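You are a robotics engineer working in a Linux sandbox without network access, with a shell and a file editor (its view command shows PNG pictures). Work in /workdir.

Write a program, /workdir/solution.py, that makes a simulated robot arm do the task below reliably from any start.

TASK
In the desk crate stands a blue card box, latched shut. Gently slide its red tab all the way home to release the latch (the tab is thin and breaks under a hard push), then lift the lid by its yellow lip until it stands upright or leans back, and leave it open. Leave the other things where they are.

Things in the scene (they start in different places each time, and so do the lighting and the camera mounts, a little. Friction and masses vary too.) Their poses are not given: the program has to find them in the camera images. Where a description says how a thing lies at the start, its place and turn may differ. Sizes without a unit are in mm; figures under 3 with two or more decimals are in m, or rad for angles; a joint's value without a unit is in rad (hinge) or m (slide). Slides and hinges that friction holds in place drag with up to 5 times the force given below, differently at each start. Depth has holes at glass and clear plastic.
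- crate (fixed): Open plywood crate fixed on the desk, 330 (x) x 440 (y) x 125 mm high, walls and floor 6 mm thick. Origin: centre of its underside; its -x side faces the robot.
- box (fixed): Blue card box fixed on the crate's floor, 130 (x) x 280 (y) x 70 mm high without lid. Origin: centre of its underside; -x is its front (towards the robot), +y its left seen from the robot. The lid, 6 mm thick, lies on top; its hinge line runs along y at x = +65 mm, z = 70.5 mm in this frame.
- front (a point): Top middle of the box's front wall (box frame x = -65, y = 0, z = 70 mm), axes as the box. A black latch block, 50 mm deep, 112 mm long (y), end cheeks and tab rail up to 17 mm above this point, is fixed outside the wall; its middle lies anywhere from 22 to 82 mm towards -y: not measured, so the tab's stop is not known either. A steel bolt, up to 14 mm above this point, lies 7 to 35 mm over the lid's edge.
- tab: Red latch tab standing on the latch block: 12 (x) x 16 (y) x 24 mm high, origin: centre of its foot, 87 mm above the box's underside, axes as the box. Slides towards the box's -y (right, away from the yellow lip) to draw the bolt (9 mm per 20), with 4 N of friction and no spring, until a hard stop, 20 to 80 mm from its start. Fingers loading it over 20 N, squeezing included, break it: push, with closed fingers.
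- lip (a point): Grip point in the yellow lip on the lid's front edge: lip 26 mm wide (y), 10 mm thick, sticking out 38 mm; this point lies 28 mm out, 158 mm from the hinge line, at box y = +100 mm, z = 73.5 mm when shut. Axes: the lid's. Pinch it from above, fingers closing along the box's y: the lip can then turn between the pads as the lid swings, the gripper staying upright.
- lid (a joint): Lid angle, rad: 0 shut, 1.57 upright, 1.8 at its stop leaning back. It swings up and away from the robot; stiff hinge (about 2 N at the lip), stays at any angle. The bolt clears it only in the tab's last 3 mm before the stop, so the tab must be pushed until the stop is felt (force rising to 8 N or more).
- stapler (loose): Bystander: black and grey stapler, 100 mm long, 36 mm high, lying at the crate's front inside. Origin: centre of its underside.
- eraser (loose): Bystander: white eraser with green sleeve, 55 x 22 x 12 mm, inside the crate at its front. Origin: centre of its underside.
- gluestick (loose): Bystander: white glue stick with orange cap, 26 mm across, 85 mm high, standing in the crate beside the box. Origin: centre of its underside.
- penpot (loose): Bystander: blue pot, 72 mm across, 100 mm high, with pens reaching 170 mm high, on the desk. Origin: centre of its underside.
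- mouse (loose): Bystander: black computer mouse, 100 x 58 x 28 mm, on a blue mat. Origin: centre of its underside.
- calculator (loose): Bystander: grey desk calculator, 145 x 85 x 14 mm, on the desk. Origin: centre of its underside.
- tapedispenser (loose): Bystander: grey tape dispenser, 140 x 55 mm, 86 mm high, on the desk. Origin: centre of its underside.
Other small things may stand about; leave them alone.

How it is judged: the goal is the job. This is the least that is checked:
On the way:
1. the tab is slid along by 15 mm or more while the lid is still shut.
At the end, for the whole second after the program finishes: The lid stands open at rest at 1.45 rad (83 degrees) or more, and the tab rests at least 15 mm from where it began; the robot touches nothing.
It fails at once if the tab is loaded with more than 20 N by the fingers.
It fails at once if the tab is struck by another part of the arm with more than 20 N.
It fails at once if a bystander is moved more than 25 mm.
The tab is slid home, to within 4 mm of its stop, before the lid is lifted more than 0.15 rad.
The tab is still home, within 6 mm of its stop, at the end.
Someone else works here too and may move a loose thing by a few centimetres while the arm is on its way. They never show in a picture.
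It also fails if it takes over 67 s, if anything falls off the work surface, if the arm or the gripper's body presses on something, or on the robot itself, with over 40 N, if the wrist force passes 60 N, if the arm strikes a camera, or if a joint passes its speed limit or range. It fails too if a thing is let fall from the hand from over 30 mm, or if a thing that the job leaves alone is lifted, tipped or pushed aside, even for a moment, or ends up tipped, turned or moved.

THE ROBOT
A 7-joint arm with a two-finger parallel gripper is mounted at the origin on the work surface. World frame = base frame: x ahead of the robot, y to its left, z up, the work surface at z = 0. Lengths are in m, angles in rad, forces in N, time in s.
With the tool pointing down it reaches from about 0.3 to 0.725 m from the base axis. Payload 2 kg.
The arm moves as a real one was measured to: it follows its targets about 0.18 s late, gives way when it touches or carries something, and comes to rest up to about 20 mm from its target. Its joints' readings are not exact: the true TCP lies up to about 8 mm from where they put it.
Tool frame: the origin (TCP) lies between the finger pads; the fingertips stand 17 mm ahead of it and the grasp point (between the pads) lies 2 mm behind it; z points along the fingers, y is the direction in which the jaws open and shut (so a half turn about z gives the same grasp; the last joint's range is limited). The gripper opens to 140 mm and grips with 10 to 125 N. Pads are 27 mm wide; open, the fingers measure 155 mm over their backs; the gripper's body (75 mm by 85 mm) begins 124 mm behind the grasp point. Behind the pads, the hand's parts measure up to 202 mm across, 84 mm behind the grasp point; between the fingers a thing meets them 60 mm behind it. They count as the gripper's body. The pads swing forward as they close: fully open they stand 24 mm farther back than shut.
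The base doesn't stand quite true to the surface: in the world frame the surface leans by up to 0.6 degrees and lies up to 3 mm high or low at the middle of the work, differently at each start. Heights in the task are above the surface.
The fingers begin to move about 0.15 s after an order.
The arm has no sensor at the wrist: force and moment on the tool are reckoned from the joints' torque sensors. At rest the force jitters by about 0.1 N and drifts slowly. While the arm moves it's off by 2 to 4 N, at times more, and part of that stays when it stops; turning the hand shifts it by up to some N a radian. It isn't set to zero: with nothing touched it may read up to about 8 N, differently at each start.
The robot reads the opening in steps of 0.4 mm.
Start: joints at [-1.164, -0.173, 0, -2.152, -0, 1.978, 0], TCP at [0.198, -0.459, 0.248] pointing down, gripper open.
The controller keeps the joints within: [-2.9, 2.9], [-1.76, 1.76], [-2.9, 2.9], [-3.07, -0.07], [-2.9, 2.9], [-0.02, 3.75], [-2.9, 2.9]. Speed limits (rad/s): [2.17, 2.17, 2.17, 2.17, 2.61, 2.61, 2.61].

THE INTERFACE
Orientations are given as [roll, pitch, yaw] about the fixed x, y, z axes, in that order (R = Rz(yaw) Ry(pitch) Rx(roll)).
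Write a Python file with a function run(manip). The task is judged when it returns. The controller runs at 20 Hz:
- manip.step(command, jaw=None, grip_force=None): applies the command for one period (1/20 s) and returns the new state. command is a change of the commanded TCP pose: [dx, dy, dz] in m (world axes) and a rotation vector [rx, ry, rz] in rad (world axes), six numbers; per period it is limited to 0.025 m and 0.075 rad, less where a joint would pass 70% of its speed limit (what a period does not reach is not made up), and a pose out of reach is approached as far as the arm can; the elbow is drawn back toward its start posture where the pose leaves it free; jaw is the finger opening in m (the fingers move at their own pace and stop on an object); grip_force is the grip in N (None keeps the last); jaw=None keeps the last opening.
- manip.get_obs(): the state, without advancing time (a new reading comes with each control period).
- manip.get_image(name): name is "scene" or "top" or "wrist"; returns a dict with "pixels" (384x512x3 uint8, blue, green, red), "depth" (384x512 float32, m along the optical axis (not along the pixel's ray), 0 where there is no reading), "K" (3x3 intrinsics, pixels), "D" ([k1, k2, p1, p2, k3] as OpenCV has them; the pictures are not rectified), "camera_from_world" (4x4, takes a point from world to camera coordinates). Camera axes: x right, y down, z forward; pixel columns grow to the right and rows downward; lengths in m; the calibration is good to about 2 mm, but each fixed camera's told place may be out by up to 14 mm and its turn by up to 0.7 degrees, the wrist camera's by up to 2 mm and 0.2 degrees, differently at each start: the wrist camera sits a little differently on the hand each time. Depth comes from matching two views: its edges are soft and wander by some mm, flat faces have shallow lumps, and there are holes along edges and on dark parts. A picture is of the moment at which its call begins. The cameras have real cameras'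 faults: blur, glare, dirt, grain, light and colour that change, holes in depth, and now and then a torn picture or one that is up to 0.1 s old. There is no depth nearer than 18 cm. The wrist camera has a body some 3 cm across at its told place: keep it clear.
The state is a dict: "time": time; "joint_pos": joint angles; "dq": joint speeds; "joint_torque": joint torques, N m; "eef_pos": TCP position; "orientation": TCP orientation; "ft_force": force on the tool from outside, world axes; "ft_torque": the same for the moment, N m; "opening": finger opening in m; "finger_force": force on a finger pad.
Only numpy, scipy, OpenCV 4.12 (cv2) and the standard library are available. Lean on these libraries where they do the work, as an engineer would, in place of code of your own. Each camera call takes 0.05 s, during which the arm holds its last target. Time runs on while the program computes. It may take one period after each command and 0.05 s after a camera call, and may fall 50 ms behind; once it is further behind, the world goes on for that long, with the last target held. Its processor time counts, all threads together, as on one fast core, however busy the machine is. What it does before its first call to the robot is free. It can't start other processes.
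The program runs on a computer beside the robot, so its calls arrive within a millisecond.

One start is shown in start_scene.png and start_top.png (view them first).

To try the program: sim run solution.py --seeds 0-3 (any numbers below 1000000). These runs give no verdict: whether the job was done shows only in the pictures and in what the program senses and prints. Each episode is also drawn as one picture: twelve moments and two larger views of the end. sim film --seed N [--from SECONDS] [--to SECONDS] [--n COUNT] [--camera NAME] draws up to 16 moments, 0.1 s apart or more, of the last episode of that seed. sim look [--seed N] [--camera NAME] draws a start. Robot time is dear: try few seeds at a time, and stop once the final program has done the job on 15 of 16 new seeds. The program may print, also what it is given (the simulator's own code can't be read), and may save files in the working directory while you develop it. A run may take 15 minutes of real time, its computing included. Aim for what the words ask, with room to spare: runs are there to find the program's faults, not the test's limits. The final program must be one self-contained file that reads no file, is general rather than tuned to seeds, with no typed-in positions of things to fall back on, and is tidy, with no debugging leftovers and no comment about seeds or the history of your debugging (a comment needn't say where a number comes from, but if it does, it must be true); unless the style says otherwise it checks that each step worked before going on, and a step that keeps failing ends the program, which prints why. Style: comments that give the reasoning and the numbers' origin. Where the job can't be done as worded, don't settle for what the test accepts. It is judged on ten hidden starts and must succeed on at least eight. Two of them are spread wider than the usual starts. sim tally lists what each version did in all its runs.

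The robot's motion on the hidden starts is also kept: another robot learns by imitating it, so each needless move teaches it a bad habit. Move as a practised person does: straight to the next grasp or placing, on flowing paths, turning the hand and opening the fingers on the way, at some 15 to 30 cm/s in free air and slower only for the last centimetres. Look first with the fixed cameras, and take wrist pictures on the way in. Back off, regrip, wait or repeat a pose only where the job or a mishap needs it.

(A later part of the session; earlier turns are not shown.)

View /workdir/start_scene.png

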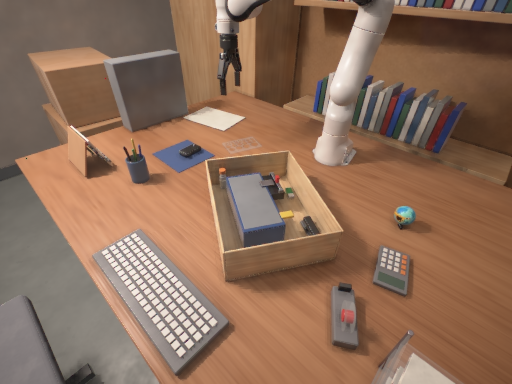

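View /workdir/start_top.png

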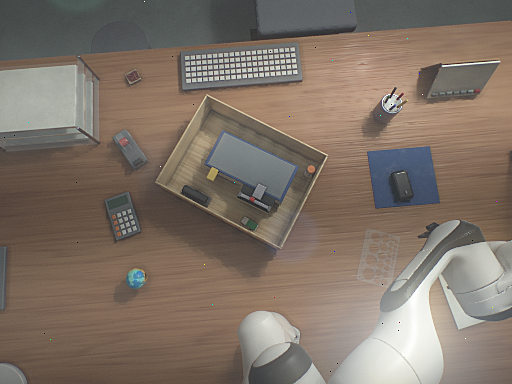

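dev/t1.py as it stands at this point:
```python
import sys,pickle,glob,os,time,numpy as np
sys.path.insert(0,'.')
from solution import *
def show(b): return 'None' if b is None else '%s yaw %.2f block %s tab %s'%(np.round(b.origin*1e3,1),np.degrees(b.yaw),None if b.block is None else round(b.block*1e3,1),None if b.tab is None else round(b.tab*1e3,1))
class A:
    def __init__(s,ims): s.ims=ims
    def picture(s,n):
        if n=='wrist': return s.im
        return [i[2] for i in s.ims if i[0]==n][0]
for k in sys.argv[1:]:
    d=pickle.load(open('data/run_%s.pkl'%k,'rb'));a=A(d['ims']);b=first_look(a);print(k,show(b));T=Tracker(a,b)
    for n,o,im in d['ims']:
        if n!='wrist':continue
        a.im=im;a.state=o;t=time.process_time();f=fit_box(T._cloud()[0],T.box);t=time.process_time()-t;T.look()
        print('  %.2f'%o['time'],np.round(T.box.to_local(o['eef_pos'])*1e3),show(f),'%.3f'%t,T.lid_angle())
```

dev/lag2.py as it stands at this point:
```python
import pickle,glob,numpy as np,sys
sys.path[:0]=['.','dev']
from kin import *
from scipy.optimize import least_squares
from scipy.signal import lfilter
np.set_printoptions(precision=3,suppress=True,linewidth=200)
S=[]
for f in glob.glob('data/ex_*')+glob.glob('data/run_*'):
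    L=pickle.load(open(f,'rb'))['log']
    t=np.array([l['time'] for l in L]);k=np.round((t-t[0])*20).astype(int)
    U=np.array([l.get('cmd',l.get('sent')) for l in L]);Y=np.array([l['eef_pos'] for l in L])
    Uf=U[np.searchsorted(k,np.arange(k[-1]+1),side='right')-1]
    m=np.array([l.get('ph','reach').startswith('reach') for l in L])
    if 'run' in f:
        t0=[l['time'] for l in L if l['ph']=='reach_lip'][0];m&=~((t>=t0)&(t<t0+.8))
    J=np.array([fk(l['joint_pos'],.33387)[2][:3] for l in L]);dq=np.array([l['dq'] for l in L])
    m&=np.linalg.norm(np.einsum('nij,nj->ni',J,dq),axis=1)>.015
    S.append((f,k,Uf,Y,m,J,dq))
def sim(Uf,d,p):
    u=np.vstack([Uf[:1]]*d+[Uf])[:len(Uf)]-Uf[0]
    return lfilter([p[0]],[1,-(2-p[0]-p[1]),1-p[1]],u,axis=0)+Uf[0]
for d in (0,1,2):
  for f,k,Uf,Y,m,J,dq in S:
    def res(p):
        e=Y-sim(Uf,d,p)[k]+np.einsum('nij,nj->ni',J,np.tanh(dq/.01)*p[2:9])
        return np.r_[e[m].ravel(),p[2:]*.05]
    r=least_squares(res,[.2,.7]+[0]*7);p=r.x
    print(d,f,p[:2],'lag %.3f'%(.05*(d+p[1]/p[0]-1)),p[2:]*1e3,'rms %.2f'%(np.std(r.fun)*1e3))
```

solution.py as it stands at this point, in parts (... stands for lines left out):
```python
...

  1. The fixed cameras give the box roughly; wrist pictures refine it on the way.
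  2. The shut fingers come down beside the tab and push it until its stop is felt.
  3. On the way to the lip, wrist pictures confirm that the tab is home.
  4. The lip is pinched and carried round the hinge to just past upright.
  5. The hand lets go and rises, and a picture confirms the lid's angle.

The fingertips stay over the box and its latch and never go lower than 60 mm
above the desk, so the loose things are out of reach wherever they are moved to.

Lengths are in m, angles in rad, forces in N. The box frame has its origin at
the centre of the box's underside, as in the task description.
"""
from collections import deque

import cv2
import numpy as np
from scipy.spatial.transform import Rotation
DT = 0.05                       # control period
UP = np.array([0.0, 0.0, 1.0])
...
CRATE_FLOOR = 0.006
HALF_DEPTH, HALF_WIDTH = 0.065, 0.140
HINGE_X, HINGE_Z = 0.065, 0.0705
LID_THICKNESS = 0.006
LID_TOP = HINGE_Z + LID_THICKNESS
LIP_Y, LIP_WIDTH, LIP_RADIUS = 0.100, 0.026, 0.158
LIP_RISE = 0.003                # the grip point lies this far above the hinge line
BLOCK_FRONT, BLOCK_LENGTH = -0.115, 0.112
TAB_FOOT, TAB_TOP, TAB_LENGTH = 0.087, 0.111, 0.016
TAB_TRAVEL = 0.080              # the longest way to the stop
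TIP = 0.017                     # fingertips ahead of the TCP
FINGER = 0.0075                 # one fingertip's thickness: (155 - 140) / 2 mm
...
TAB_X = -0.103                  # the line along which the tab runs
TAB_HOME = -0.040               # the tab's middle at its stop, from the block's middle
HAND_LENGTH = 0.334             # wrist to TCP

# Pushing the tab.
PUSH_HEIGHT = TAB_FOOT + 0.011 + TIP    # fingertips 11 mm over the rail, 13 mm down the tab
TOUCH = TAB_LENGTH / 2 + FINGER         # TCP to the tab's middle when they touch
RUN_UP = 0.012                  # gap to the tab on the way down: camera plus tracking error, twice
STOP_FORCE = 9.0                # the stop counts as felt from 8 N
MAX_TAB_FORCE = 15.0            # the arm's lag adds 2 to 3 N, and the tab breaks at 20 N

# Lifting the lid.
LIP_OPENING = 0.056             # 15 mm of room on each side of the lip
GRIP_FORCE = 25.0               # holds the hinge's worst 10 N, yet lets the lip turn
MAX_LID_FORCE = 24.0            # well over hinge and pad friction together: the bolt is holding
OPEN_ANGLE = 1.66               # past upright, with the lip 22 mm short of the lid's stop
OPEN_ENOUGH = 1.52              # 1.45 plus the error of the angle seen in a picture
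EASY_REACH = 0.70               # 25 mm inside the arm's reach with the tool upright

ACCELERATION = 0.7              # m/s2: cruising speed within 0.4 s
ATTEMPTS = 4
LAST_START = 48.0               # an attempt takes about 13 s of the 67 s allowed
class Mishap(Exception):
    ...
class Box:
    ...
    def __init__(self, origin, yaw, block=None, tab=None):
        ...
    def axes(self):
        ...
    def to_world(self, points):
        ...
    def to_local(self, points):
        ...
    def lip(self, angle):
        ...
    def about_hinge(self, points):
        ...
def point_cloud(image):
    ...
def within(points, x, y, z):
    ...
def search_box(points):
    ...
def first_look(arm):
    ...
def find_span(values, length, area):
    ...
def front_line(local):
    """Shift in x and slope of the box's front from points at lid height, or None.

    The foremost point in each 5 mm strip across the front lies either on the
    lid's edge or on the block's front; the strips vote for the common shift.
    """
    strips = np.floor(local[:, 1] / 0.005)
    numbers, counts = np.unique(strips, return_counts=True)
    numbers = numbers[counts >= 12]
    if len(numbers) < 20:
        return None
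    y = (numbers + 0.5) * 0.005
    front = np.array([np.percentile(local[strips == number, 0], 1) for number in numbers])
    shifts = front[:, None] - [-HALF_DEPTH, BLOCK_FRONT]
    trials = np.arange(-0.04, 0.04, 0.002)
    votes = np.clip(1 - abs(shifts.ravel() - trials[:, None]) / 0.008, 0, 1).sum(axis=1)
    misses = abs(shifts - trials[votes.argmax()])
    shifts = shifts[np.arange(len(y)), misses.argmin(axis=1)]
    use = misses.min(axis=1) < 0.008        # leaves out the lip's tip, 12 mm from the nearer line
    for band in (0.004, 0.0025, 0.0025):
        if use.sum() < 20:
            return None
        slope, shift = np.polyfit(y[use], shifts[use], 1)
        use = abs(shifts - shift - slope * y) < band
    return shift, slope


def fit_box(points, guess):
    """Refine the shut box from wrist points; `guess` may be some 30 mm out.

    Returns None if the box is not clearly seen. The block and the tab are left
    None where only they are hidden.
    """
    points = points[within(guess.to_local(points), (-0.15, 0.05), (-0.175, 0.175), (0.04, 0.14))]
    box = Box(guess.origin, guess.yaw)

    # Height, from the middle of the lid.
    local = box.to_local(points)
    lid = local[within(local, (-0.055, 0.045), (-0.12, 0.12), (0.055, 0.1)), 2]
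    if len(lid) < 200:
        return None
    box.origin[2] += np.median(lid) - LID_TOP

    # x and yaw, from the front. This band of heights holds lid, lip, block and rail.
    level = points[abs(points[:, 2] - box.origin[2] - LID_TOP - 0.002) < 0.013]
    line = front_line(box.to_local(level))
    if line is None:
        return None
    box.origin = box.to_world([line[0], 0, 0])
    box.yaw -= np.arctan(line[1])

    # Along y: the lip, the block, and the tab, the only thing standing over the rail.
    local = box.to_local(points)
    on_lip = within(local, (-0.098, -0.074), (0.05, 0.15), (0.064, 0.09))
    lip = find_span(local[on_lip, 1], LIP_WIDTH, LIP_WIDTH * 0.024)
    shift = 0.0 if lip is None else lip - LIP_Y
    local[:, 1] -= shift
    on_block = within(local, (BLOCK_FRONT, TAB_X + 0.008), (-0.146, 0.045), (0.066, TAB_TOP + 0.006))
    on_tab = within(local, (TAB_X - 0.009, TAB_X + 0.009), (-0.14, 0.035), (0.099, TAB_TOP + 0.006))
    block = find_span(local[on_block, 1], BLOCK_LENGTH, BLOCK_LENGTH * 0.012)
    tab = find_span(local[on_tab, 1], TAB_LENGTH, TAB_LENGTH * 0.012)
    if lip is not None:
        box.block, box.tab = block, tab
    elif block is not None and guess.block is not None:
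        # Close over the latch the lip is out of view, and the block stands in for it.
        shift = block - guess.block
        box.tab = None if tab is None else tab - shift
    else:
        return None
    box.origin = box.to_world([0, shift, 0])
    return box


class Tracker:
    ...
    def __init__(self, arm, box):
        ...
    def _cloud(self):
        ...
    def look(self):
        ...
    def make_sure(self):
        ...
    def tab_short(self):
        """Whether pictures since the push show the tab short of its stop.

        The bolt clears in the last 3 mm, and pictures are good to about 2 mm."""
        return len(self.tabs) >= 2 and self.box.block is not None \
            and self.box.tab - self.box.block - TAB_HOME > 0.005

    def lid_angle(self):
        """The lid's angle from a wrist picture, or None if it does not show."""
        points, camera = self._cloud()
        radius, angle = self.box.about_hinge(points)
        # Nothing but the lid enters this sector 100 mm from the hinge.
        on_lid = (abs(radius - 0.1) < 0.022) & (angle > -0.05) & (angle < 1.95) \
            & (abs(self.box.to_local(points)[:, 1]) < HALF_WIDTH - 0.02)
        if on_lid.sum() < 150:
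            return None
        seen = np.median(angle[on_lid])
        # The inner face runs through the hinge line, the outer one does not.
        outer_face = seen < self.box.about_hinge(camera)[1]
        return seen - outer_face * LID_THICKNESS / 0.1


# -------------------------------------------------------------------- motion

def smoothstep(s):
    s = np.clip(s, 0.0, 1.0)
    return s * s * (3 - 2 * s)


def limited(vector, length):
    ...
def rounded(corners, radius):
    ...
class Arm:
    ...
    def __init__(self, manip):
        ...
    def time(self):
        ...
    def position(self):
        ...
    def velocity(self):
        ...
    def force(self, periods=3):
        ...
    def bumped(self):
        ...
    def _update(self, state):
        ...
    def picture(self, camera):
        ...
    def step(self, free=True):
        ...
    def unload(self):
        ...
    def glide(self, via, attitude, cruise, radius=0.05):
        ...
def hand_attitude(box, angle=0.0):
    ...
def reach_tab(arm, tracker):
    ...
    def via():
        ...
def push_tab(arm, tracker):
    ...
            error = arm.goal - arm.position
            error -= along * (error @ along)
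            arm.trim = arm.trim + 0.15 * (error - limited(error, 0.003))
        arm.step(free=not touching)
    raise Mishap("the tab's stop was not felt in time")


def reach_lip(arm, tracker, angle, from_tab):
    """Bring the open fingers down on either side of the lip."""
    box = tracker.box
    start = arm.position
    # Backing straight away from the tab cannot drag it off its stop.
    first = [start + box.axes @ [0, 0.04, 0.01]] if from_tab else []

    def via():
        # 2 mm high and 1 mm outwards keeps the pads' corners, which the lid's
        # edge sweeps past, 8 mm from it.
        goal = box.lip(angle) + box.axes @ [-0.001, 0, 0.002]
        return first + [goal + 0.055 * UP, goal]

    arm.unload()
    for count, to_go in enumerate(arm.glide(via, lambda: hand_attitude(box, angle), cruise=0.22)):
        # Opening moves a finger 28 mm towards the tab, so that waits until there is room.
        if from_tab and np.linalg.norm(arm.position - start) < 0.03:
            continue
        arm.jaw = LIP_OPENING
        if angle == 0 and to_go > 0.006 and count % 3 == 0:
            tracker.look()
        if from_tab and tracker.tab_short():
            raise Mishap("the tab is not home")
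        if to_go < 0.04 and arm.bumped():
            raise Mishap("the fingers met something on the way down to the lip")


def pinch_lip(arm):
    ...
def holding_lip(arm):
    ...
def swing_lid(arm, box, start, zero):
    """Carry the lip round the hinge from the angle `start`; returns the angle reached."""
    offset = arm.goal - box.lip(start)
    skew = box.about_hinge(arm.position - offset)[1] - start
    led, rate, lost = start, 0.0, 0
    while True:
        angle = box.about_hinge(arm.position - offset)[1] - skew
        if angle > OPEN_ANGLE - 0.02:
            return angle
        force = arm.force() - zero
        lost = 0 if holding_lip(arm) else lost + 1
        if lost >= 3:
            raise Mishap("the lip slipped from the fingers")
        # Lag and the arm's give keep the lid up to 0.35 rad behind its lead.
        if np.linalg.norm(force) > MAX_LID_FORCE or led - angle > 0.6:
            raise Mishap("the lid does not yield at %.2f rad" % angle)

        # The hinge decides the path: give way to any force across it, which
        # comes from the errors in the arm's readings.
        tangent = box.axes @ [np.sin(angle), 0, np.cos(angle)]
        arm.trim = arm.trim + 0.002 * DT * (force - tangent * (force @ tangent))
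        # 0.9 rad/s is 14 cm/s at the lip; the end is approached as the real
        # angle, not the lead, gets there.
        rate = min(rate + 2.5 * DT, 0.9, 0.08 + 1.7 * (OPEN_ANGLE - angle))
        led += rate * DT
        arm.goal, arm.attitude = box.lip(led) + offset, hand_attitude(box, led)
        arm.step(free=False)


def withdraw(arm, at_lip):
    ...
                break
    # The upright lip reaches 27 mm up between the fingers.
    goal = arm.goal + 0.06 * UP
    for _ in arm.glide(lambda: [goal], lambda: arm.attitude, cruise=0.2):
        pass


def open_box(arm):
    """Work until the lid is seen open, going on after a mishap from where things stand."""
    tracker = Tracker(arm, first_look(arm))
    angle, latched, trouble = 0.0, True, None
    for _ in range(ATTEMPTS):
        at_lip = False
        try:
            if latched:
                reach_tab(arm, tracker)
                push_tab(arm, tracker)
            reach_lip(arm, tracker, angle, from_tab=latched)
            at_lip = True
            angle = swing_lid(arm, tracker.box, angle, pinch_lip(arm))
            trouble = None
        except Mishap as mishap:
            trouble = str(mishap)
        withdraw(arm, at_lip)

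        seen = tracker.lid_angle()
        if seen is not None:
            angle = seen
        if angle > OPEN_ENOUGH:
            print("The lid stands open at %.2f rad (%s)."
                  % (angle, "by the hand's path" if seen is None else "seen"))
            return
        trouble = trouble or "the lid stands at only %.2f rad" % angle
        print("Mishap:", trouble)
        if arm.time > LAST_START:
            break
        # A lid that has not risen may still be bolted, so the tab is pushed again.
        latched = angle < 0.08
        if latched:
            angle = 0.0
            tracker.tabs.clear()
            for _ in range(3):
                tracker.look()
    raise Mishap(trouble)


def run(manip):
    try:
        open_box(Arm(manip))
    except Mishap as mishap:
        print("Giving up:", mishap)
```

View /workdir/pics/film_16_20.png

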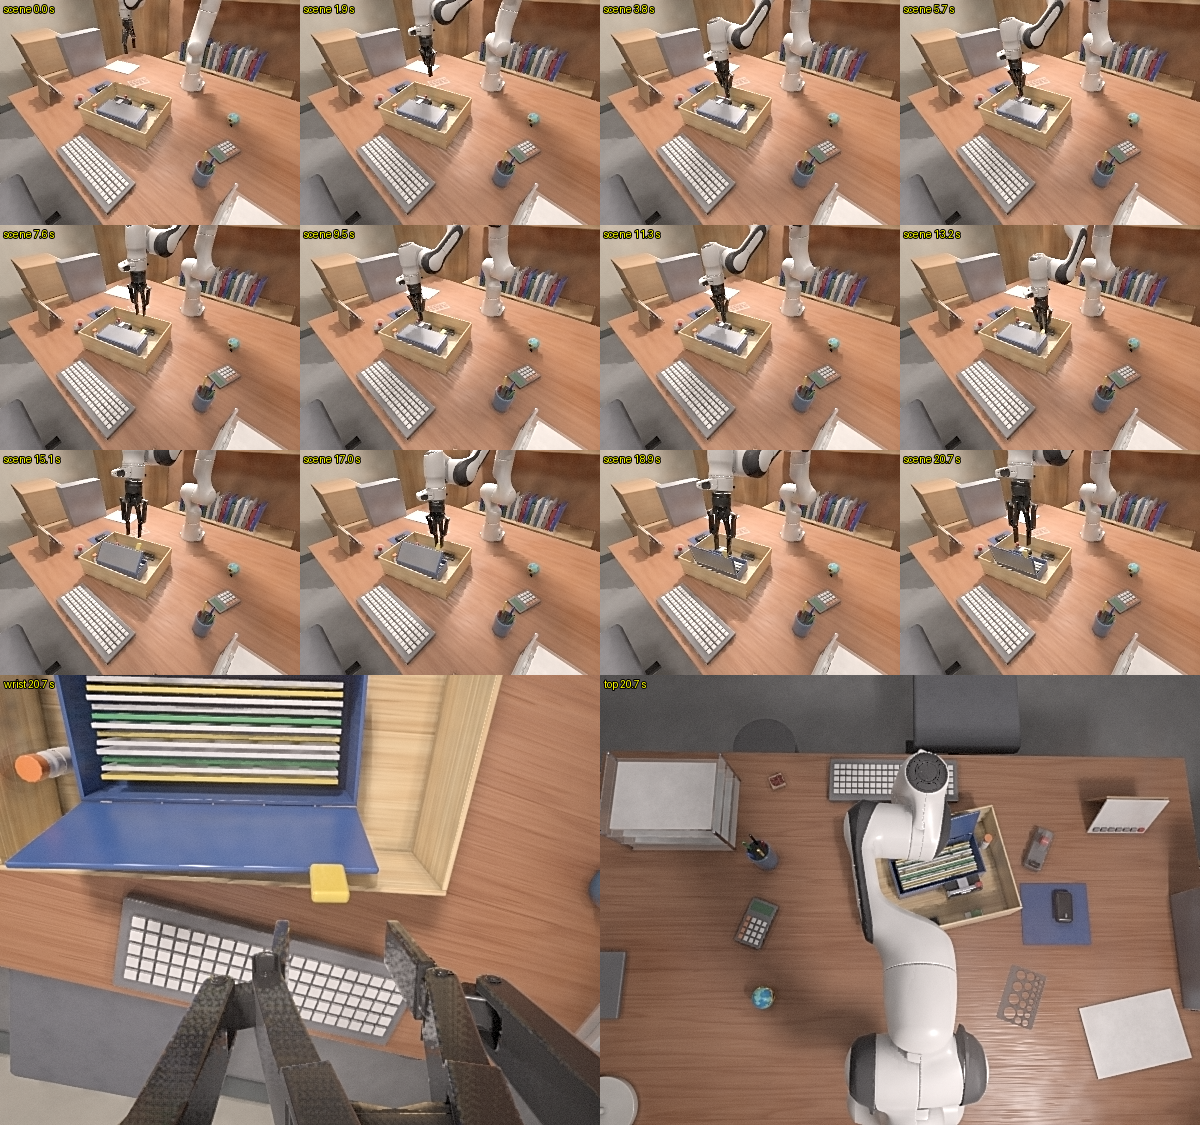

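```bash
cd /workdir; python3 - <<'E'
s=open('solution.py').read()
def rep(a,b):
    global s
    assert s.count(a)==1,a
    s=s.replace(a,b)
i=s.index('def open_box');j=s.index('def run(')
s=s[:i]+'''def open_box(arm):
    """Work until the lid stands open, going on after a mishap from where things are."""
    tracker = Tracker(arm, first_look(arm))
    angle = 0.0
    for _ in range(ATTEMPTS):
        at_lip, trouble = False, None
        try:
            # A lid that has not risen may still be bolted, so the tab comes first.
            if angle == 0:
                reach_tab(arm, tracker)
                push_tab(arm, tracker)
            reach_lip(arm, tracker, angle)
            at_lip = True
            angle = swing_lid(arm, tracker.box, angle, pinch_lip(arm))
        except Mishap as mishap:
            trouble = str(mishap)
        withdraw(arm, at_lip)

        if at_lip:
            seen = tracker.lid_angle()
            if seen is not None:
                angle = seen if seen > AJAR else 0.0
            elif trouble:
                raise Mishap(trouble + ", and no picture shows where the lid is")
            if angle > OPEN_ENOUGH:
                source = "going by the hand's path" if seen is None else "as seen by the wrist camera"
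                print("The lid stands open at %.2f rad, %s." % (angle, source))
                return
        trouble = trouble or "the lid stands at only %.2f rad" % angle
        print("Mishap:", trouble)
        if arm.time > LAST_START:
            break
        if angle == 0:
            # The tab may have been moved, so it is looked for afresh.
            tracker.tabs.clear()
            for _ in range(3):
                tracker.look()
    raise Mishap(trouble)


'''+s[j:]
rep('def reach_lip(arm, tracker, angle, from_tab):\n    """Bring the open fingers down on either side of the lip."""\n    box = tracker.box\n    start = arm.position\n',
    'def reach_lip(arm, tracker, angle):\n    """Bring the open fingers down on either side of the lip, with the lid at `angle`."""\n    box = tracker.box\n    start, from_tab = arm.position, angle == 0\n')
rep("if angle == 0 and to_go > 0.006","if from_tab and to_go > 0.006")
i=s.index('    def lid_angle');j=s.index('# -------------------------------------------------------------------- motion')
s=s[:i]+'''    def lid_angle(self):
        """The lid's angle from a wrist picture, or None if three in a row do not show it."""
        for _ in range(3):
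            points, camera = self._cloud()
            radius, angle = self.box.about_hinge(points)
            # Nothing but the lid enters this sector 100 mm from the hinge.
            on_lid = (abs(radius - 0.1) < 0.022) & (angle > -0.05) & (angle < 1.95) \\
                & (abs(self.box.to_local(points)[:, 1]) < HALF_WIDTH - 0.02)
            if on_lid.sum() >= 150:
                seen = np.median(angle[on_lid])
                # The inner face runs through the hinge line, the outer one does not.
                outer_face = seen < self.box.about_hinge(camera)[1]
                return seen - outer_face * LID_THICKNESS / 0.1
        return None


'''+s[j:]
rep('''MAX_LID_FORCE = 24.0            # well over hinge and pad friction together: the bolt is holding
''','''MAX_LID_FORCE = 22.0            # hinge and pads drag with 6 to 13 N; at this the bolt is holding
AJAR = 0.08                     # the bolt's play lets the lid rise by about 0.02
''')
rep("# gap to the tab on the way down: camera plus tracking error, twice","# gap to the tab on the way down: twice the camera and tracking errors")
rep("keep the lid up to 0.35 rad behind","keep the lid some 0.35 rad behind")
rep('''The fingertips stay over the box and its latch and never go lower than 60 mm
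above the desk, so the loose things are out of reach wherever they are moved to.
''','''The loose things need no watching: the hand passes over them, and goes low only
at the lip, where the fingertips are still some 20 mm above the stapler.
''')
open('solution.py','w').write(s)
E
python3 -m pyflakes solution.py 2>/dev/null; sim run solution.py --seeds 100-105
```

```text
seed 100: ran (12.62 s, 0.28 s of it while the program computed)
  peaks (forces smoothed over 0.04 s; joint_speed as a share of its limit): {'wrist_N': 9.63, 'joint_speed': 0.29}
  printed:
    The lid stands open at 1.66 rad, as seen by the wrist camera.
seed 101: ran (12.68 s, 0.28 s of it while the program computed)
  peaks (forces smoothed over 0.04 s; joint_speed as a share of its limit): {'wrist_N': 10.09, 'joint_speed': 0.27}
  printed:
    The lid stands open at 1.64 rad, as seen by the wrist camera.
seed 102: ran (12.53 s, 0.28 s of it while the program computed)
  peaks (forces smoothed over 0.04 s; joint_speed as a share of its limit): {'wrist_N': 10.16, 'joint_speed': 0.34}
  printed:
    The lid stands open at 1.65 rad, as seen by the wrist camera.
seed 103: ran (12.93 s, 0.28 s of it while the program computed)
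  peaks (forces smoothed over 0.04 s; joint_speed as a share of its limit): {'wrist_N': 9.89, 'joint_speed': 0.33}
  printed:
    The lid stands open at 1.65 rad, as seen by the wrist camera.
seed 104: ran (12.37 s, 0.28 s of it while the program computed)
  peaks (forces smoothed over 0.04 s; joint_speed as a share of its limit): {'wrist_N': 9.4, 'joint_speed': 0.31}
  printed:
    The lid stands open at 1.66 rad, as seen by the wrist camera.
seed 105: ran (13.72 s, 0.27 s of it while the program computed)
  peaks (forces smoothed over 0.04 s; joint_speed as a share of its limit): {'wrist_N': 10.09, 'joint_speed': 0.34}
  printed:
    The lid stands open at 1.66 rad, as seen by the wrist camera.
seed 100 drawn, picture: /workdir/pics/film_23_100.png
seed 101 drawn, picture: /workdir/pics/film_23_101.png
seed 102 drawn, picture: /workdir/pics/film_23_102.png
seed 103 drawn, picture: /workdir/pics/film_23_103.png
seed 104 drawn, picture: /workdir/pics/film_23_104.png
seed 105 drawn, picture: /workdir/pics/film_23_105.png
6 run
```

```bash
cd /workdir; cat > dev/sheet.py <<'E'
import sys,glob,cv2,os
r=[]
for s in sys.argv[1:]:
    f=max(glob.glob('pics/film_*_%s.png'%s),key=os.path.getmtime);a=cv2.imread(f)
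    r.append(cv2.hconcat([cv2.resize(a[:225,:300],(400,300)),cv2.resize(a[450:675,900:],(400,300)),cv2.resize(a[675:,:600],(400,300)),cv2.resize(a[675:,600:],(400,300))]))
cv2.imwrite('/tmp/z.png',cv2.vconcat(r))
E
python3 dev/sheet.py 100 101 102 103 104 105
```

View /tmp/z.png

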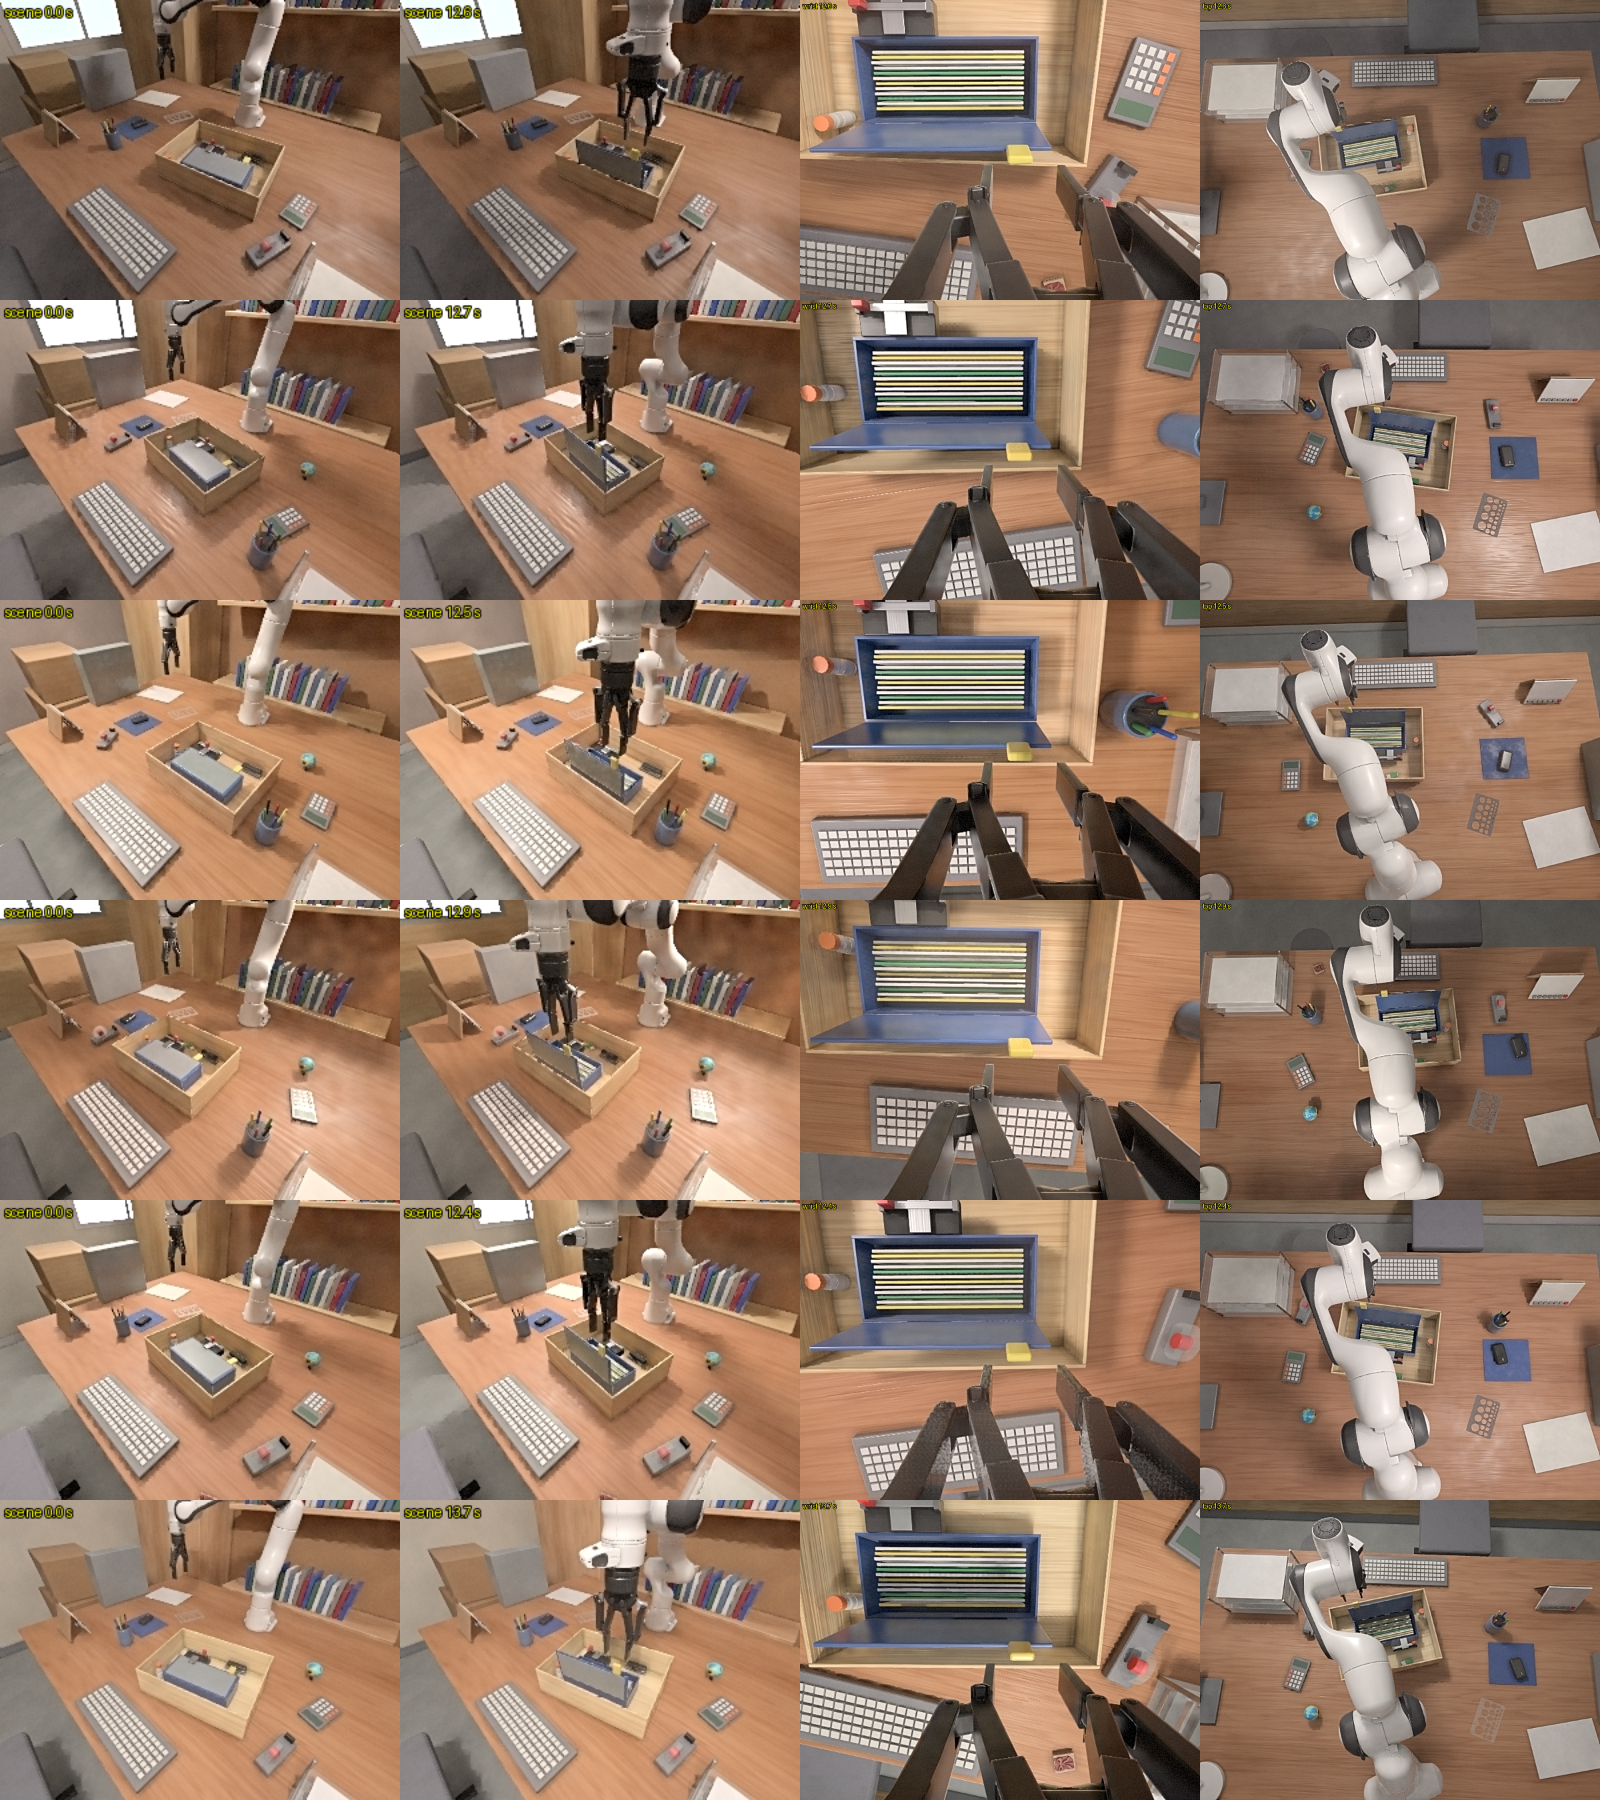

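```bash
cd /workdir; export OMP_NUM_THREADS=1 OPENBLAS_NUM_THREADS=1; cat > dev/t2.py <<'E'
import sys,pickle,glob,numpy as np
sys.path.insert(0,'.')
from solution import *
rng=np.random.default_rng(0)
class A:
    def picture(s,n): return s.im
for amp in (.015,.025,.035):
  ok=none=bad=notab=0
  for f in glob.glob('data/run_*'):
    d=pickle.load(open(f,'rb'));l=[l for l in d['log'] if l['ph'] in('push_tab','_short')][0];b=Box(*l['box']);a=A()
    for n,o,im in [i for i in d['ims'] if i[0]=='wrist' and i[1]['time']<l['time']][-2:]:
        a.im=im;a.state=o;P=Tracker(a,b)._cloud()[0]
        for _ in range(20):
            t=rng.uniform(0,6.3);g=Box(b.origin+[amp*np.cos(t),amp*np.sin(t),rng.uniform(-.012,.012)],b.yaw+rng.uniform(-.06,.06))
            r=fit_box(P,g)
            if r is None: none+=1
            elif np.linalg.norm(r.origin-b.origin)>.005 or abs(r.yaw-b.yaw)>.015 or (r.tab is not None and abs(r.tab-b.tab)>.004): bad+=1;print(f,amp,round(t,1),np.round((r.origin-b.origin)*1e3),round(r.yaw-b.yaw,3),r.tab,b.tab)
            else: ok+=1;notab+=r.tab is None
  print(amp,'ok',ok,'notab',notab,'none',none,'bad',bad)
E
python3 dev/t2.py
n0=$(ls pics/look_* | wc -l); for s in $(seq 200 229); do sim look --seed $s --camera top; done | sed 's/picture: //' > /tmp/l.txt
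python3 -c "
import cv2
im=[cv2.imread(f.strip())[60:290,90:420].copy() for f in open('/tmp/l.txt')]
for i,a in enumerate(im): cv2.putText(a,str(200+i),(5,20),0,.7,(0,255,0),2)
cv2.imwrite('/tmp/z.png',cv2.vconcat([cv2.hconcat(im[i*6:i*6+6]) for i in range(5)]))"
```

View /tmp/z.png

```text
data/run_9.pkl 0.015 5.6 [ 6. -3.  1.] -0.058 -0.0170258256925874 -0.014514335933824233
0.015 ok 265 notab 0 none 14 bad 1
0.025 ok 228 notab 0 none 52 bad 0
data/run_20.pkl 0.035 5.5 [ 2. -1.  5.] -0.017 -0.032307358925501836 -0.03159298528074335
data/run_9.pkl 0.035 5.0 [ 6. -3.  1.] -0.058 -0.01702444885919829 -0.014514335933824233
0.035 ok 208 notab 0 none 70 bad 2
```

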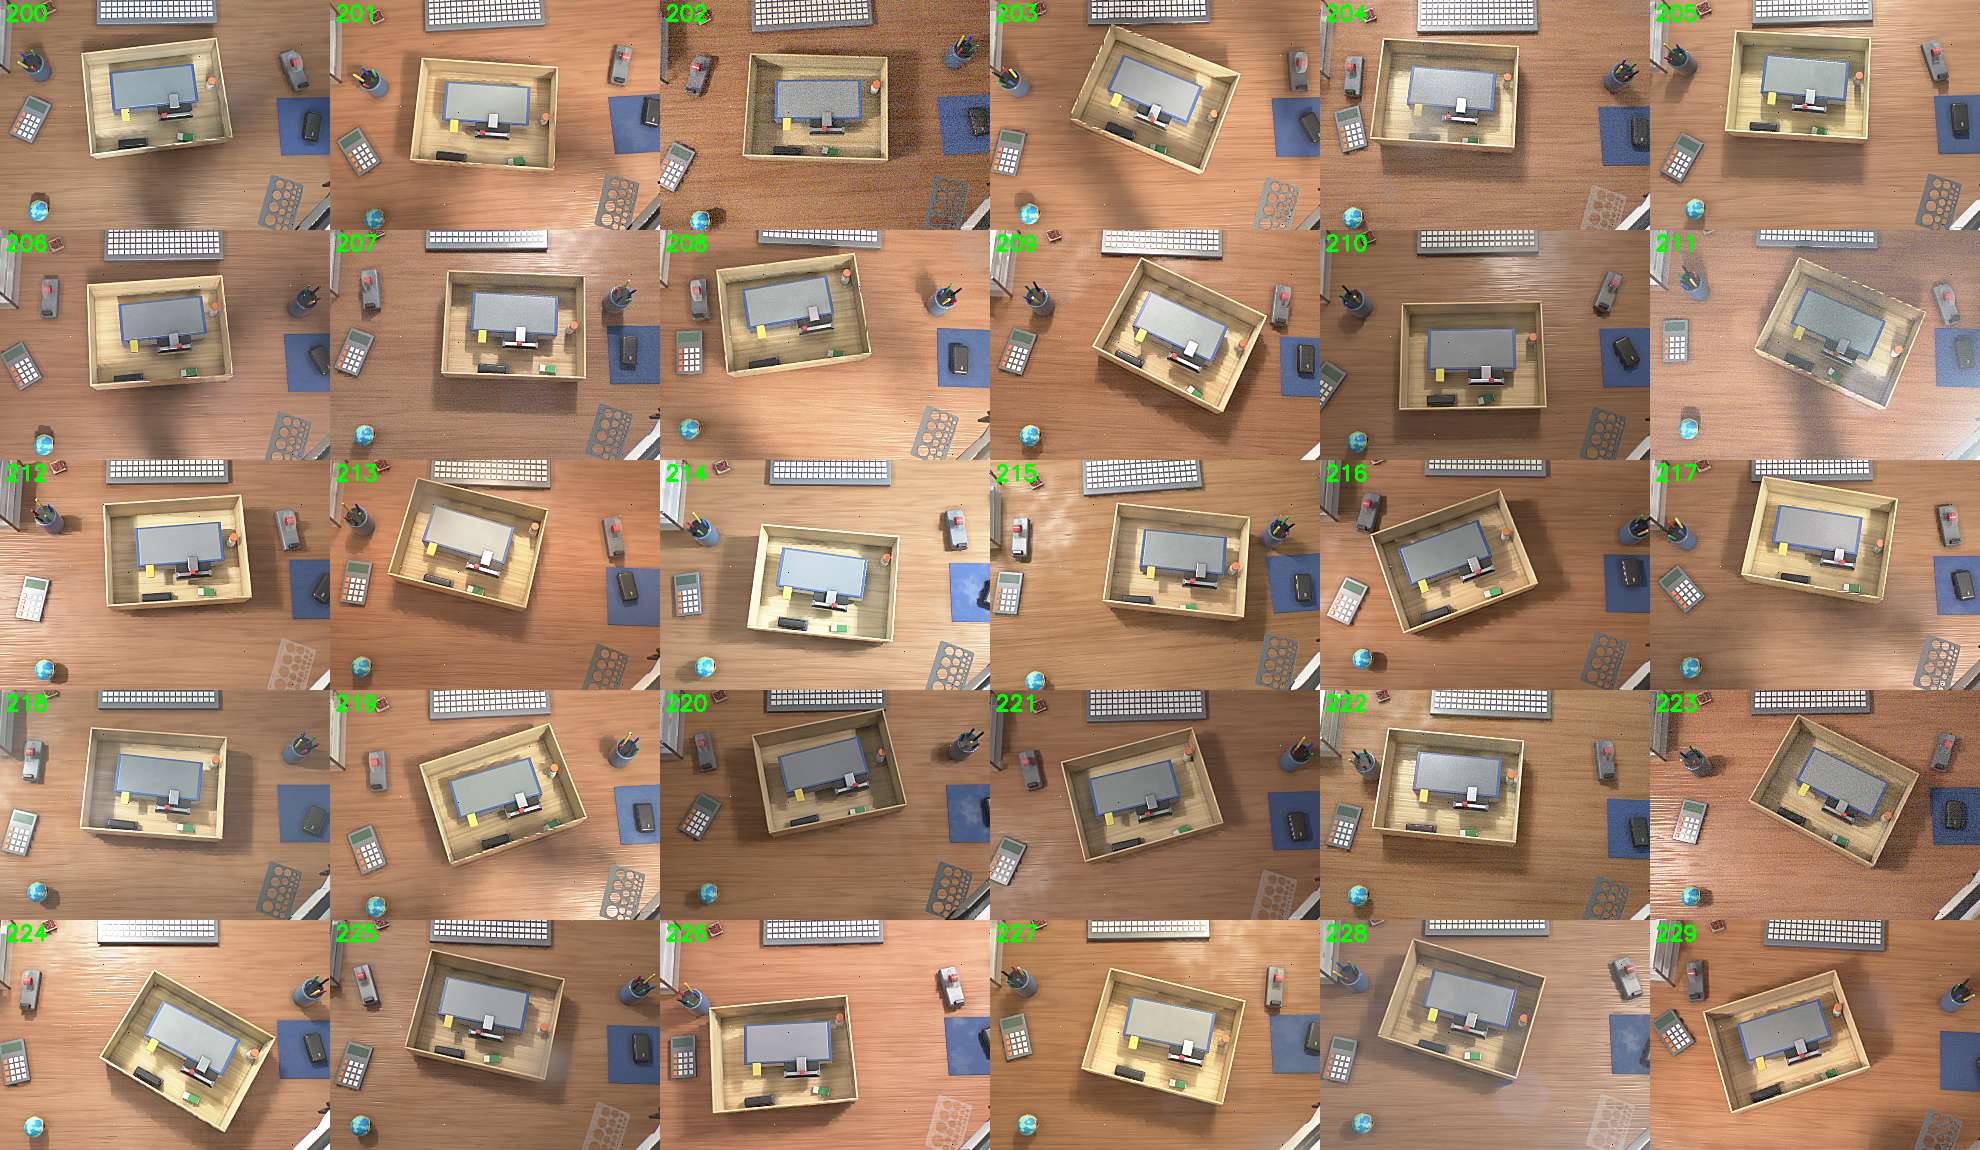

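```bash
cd /workdir; export OMP_NUM_THREADS=1 OPENBLAS_NUM_THREADS=1; cat > dev/t3.py <<'E'
import sys,pickle,glob,numpy as np
sys.path.insert(0,'.')
import solution
from solution import *
class A:
    def picture(s,n): return s.im
last=[0]
def tr(fr,ev,arg):
    if fr.f_code.co_name in('fit_box','front_line'):
        def loc(fr,ev,arg):
            if ev=='return' and arg is None and not last[0]: last[0]=fr.f_lineno
            return loc
        return loc
for f in sorted(glob.glob('data/run_*')):
    d=pickle.load(open(f,'rb'));l=[l for l in d['log'] if l['ph'] in('push_tab','_short')][0];b=Box(*l['box']);a=A()
    for n,o,im in [i for i in d['ims'] if i[0]=='wrist' and i[1]['time']<l['time']][-2:]:
        a.im=im;a.state=o;P=Tracker(a,b)._cloud()[0];out=[]
        for dx,dy,dw in [(0,0,0),(.025,0,0),(-.025,0,0),(0,.025,0),(0,-.025,0),(0,0,.06),(0,0,-.06)]:
            last[0]=0;sys.settrace(tr);r=fit_box(P,Box(b.to_world([dx,dy,0]),b.yaw+dw));sys.settrace(None);out.append(last[0])
        Q=b.to_local(P);w=Q[within(Q,(-.25,-.13),(-.1,.1),(.05,.1)),0];s1=Q[within(Q,(-.1,0),(.16,.3),(.05,.1)),1];s2=Q[within(Q,(-.14,-.09),(-.3,-.16),(.05,.1)),1]
        print(f,np.round(b.to_local(o['eef_pos'])*1e3),out,'walls',[round(np.median(v)*1e3) if len(v) else None for v in (w,s1,s2)])
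E
python3 dev/t3.py; grep -n "return None" solution.py
```

```text
data/run_11.pkl [-116.  -38.  199.] [0, 0, 0, 0, 0, 0, 0] walls [-188, 196, -234]
data/run_11.pkl [-109.  -12.  165.] [0, 254, 0, 0, 0, 0, 0] walls [-188, 197, -233]
data/run_2.pkl [-110.  -77.  204.] [0, 0, 0, 0, 0, 0, 0] walls [-198, None, -225]
data/run_2.pkl [-106.  -30.  196.] [0, 0, 0, 0, 0, 0, 0] walls [-196, 205, -225]
data/run_20.pkl [-98.  -2. 149.] [0, 254, 0, 0, 0, 0, 0] walls [-192, 231, -191]
data/run_20.pkl [-97.  -6. 131.] [0, 254, 0, 0, 0, 0, 282] walls [-192, None, -190]
data/run_21.pkl [-104.  -33.  180.] [0, 0, 0, 0, 0, 0, 0] walls [-197, 193, -237]
data/run_21.pkl [-100.  -25.  148.] [0, 0, 0, 0, 0, 0, 0] walls [-197, 194, -236]
data/run_5.pkl [-106.   17.  182.] [0, 254, 0, 0, 0, 0, 0] walls [-186, 217, -214]
data/run_5.pkl [-99.  26. 148.] [0, 254, 0, 0, 0, 0, 0] walls [-184, 218, -213]
data/run_6.pkl [-108.  -11.  186.] [0, 254, 0, 0, 0, 0, 0] walls [-206, 209, -222]
data/run_6.pkl [-101.    2.  153.] [0, 254, 0, 0, 0, 0, 282] walls [-206, 210, -221]
data/run_9.pkl [-117.   11.  185.] [0, 254, 0, 0, 0, 0, 235] walls [-203, 200, -226]
data/run_9.pkl [-102.   21.  152.] [0, 254, 0, 0, 0, 0, 282] walls [-200, 201, -226]
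140:        return None
204:        return None
224:        return None
235:            return None
254:        return None
261:        return None
282:        return None
355:        return None
```

```bash
cd /workdir; export OMP_NUM_THREADS=1 OPENBLAS_NUM_THREADS=1; python3 - <<'E'
s=open('solution.py').read()
def rep(a,b):
    global s
    assert s.count(a)==1,a
    s=s.replace(a,b)
rep("the strips vote for the common shift.","the strips vote for the line's place.")
rep('''    trials = np.arange(-0.04, 0.04, 0.002)
    votes = np.clip(1 - abs(shifts.ravel() - trials[:, None]) / 0.008, 0, 1).sum(axis=1)
    misses = abs(shifts - trials[votes.argmax()])
    shifts = shifts[np.arange(len(y)), misses.argmin(axis=1)]
    use = misses.min(axis=1) < 0.008        # leaves out the lip's tip, 12 mm from the nearer line
    for band in (0.004, 0.0025, 0.0025):
''','''    trial_shift, trial_slope = np.mgrid[-0.04:0.041:0.002, -0.09:0.091:0.015].reshape(2, -1, 1, 1)
    misses = abs(shifts - trial_shift - trial_slope * y[:, None])
    misses = misses[np.clip(1 - misses / 0.005, 0, 1).sum(axis=(1, 2)).argmax()]
    shifts = shifts[np.arange(len(y)), misses.argmin(axis=1)]
    use = misses.min(axis=1) < 0.005        # leaves out the lip's tip, 12 mm from the nearer line
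    for band in (0.003, 0.0025, 0.0025):
''')
rep('''    # Height, from the middle of the lid.
    local = box.to_local(points)
    lid = local[within(local, (-0.055, 0.045), (-0.12, 0.12), (0.055, 0.1)), 2]
    if len(lid) < 200:
        return None
    box.origin[2] += np.median(lid) - LID_TOP

    # x and yaw, from the front. This band of heights holds lid, lip, block and rail.
    level = points[abs(points[:, 2] - box.origin[2] - LID_TOP - 0.002) < 0.013]
    line = front_line(box.to_local(level))
    if line is None:
        return None
    box.origin = box.to_world([line[0], 0, 0])
    box.yaw -= np.arctan(line[1])
''','''    # x and yaw, from the front. The tops of lid, lip, block and rail lie within
    # 13 mm of their median height, and the crate's floor far below.
    local = box.to_local(points)
    tops = local[within(local, (-0.1, 0.05), (-0.14, 0.14), (0.055, 0.1)), 2]
    if len(tops) < 200:
        return None
    line = front_line(local[abs(local[:, 2] - np.median(tops) - 0.002) < 0.013])
    if line is None:
        return None
    box.origin = box.to_world([line[0], 0, 0])
    box.yaw -= np.arctan(line[1])

    # Height, from the lid alone. The fingers may hide all but its front strip.
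    local = box.to_local(points)
    lid = local[within(local, (0.004 - HALF_DEPTH, 0.05), (-0.14, 0.14), (0.055, 0.1)), 2]
    if len(lid) < 200:
        return None
    box.origin[2] += np.median(lid) - LID_TOP
''')
open('solution.py','w').write(s)
E
python3 dev/t2.py; python3 dev/t1.py 9 6 | cut -c1-110
```

```text
0.015 ok 280 notab 0 none 0 bad 0
0.025 ok 280 notab 0 none 0 bad 0
data/run_6.pkl 0.035 6.2 [3. 3. 0.] 0.024 -0.03432697759601537 -0.0343680736977451
data/run_6.pkl 0.035 0.1 [2. 2. 0.] 0.019 -0.03439448531142588 -0.0343680736977451
data/run_6.pkl 0.035 5.9 [2. 2. 0.] 0.017 -0.03419805728945454 -0.0343680736977451
data/run_9.pkl 0.035 0.1 [ 1.  2. -0.] 0.019 -0.015758599890307017 -0.014514335933824233
0.035 ok 276 notab 0 none 0 bad 4
9 [565. -90.   6.] yaw 5.00 block None tab -13.3
  1.78 [-206.  -93.  219.] [557.  -96.2   5.8] yaw 6.77 block None tab -11.7 0.016 0.002012379511782056
  1.98 [-174.  -56.  214.] None 0.013 0.004034512876435331
  2.18 [-144.  -21.  207.] None 0.013 0.00214291277198507
  2.38 [-114.   10.  187.] [562.2 -98.2  10.6] yaw 6.15 block -56.3 tab -16.2 0.016 0.014616826507655112
  2.58 [-102.   21.  152.] [562.6 -97.2  10.9] yaw 6.51 block -54.6 tab -14.6 0.017 -9.406056224757486e-05
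  6.83 [-97. -49. 114.] [560.2 -97.7   6.8] yaw 6.26 block -55.2 tab -94.3 0.017 -0.03711483540689821
  7.03 [-92.  -4. 123.] [562.1 -96.8   8.7] yaw 6.39 block -54.9 tab -94.1 0.017 -0.007460140441623998
  7.23 [-92.  42. 130.] [563.7 -95.8  10.5] yaw 6.38 block -54.3 tab -94.2 0.015 0.009482272474056558
  7.43 [-100.   85.  126.] [564.9 -95.6  11.1] yaw 6.43 block -52.5 tab -93.6 0.016 -0.00200675004433111
  7.63 [-109.  102.  109.] [565.6 -94.4  11.4] yaw 6.45 block -51.8 tab None 0.018 -0.001898980242054281
  12.18 [ 93.  93. 288.] [ 567.4 -101.4   -8.1] yaw 5.67 block None tab -54.6 0.015 1.6549541631462819
6 [535.  50.   6.] yaw -12.50 block None tab -34.8
  2.23 [-146. -159.  215.] None 0.018 0.04316880838419436
  2.42 [-136. -109.  207.] [533.9  46.5  10.5] yaw -11.84 block None tab -33.7 0.017 0.0010812269399947602
  2.62 [-120.  -60.  204.] [536.   46.7  11.2] yaw -11.94 block -74.8 tab -34.3 0.017 0.00203810677816349
  2.83 [-107.  -11.  187.] [537.4  46.6  12.2] yaw -11.78 block -74.3 tab -34.4 0.017 0.004844437201505181
  3.02 [-101.    2.  153.] [538.   47.5  12.8] yaw -11.70 block -74.2 tab -34.6 0.018 0.0005044413577469237
  7.08 [-106.  -66.  116.] [535.3  46.6  11.5] yaw -11.71 block -72.6 tab -112.0 0.016 -0.009229630382349613
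  7.28 [-102.  -23.  127.] [537.   48.1  11.8] yaw -11.74 block -74.8 tab -113.2 0.018 -0.004739618348472155
  7.47 [-99.  21. 132.] [538.6  47.9  13.2] yaw -11.80 block -73.0 tab -112.6 0.016 0.008062721612733331
  7.67 [-100.   66.  129.] [540.7  50.3  13.6] yaw -11.80 block None tab -115.6 0.017 0.00016109438723543867
  7.88 [-104.   95.  114.] [541.1  49.2  13.9] yaw -11.51 block None tab None 0.017 -0.001846766211903897
  12.03 [ 88.  92. 287.] [548.1  44.5  -3.5] yaw -9.35 block None tab None 0.016 1.6533299815319447
```

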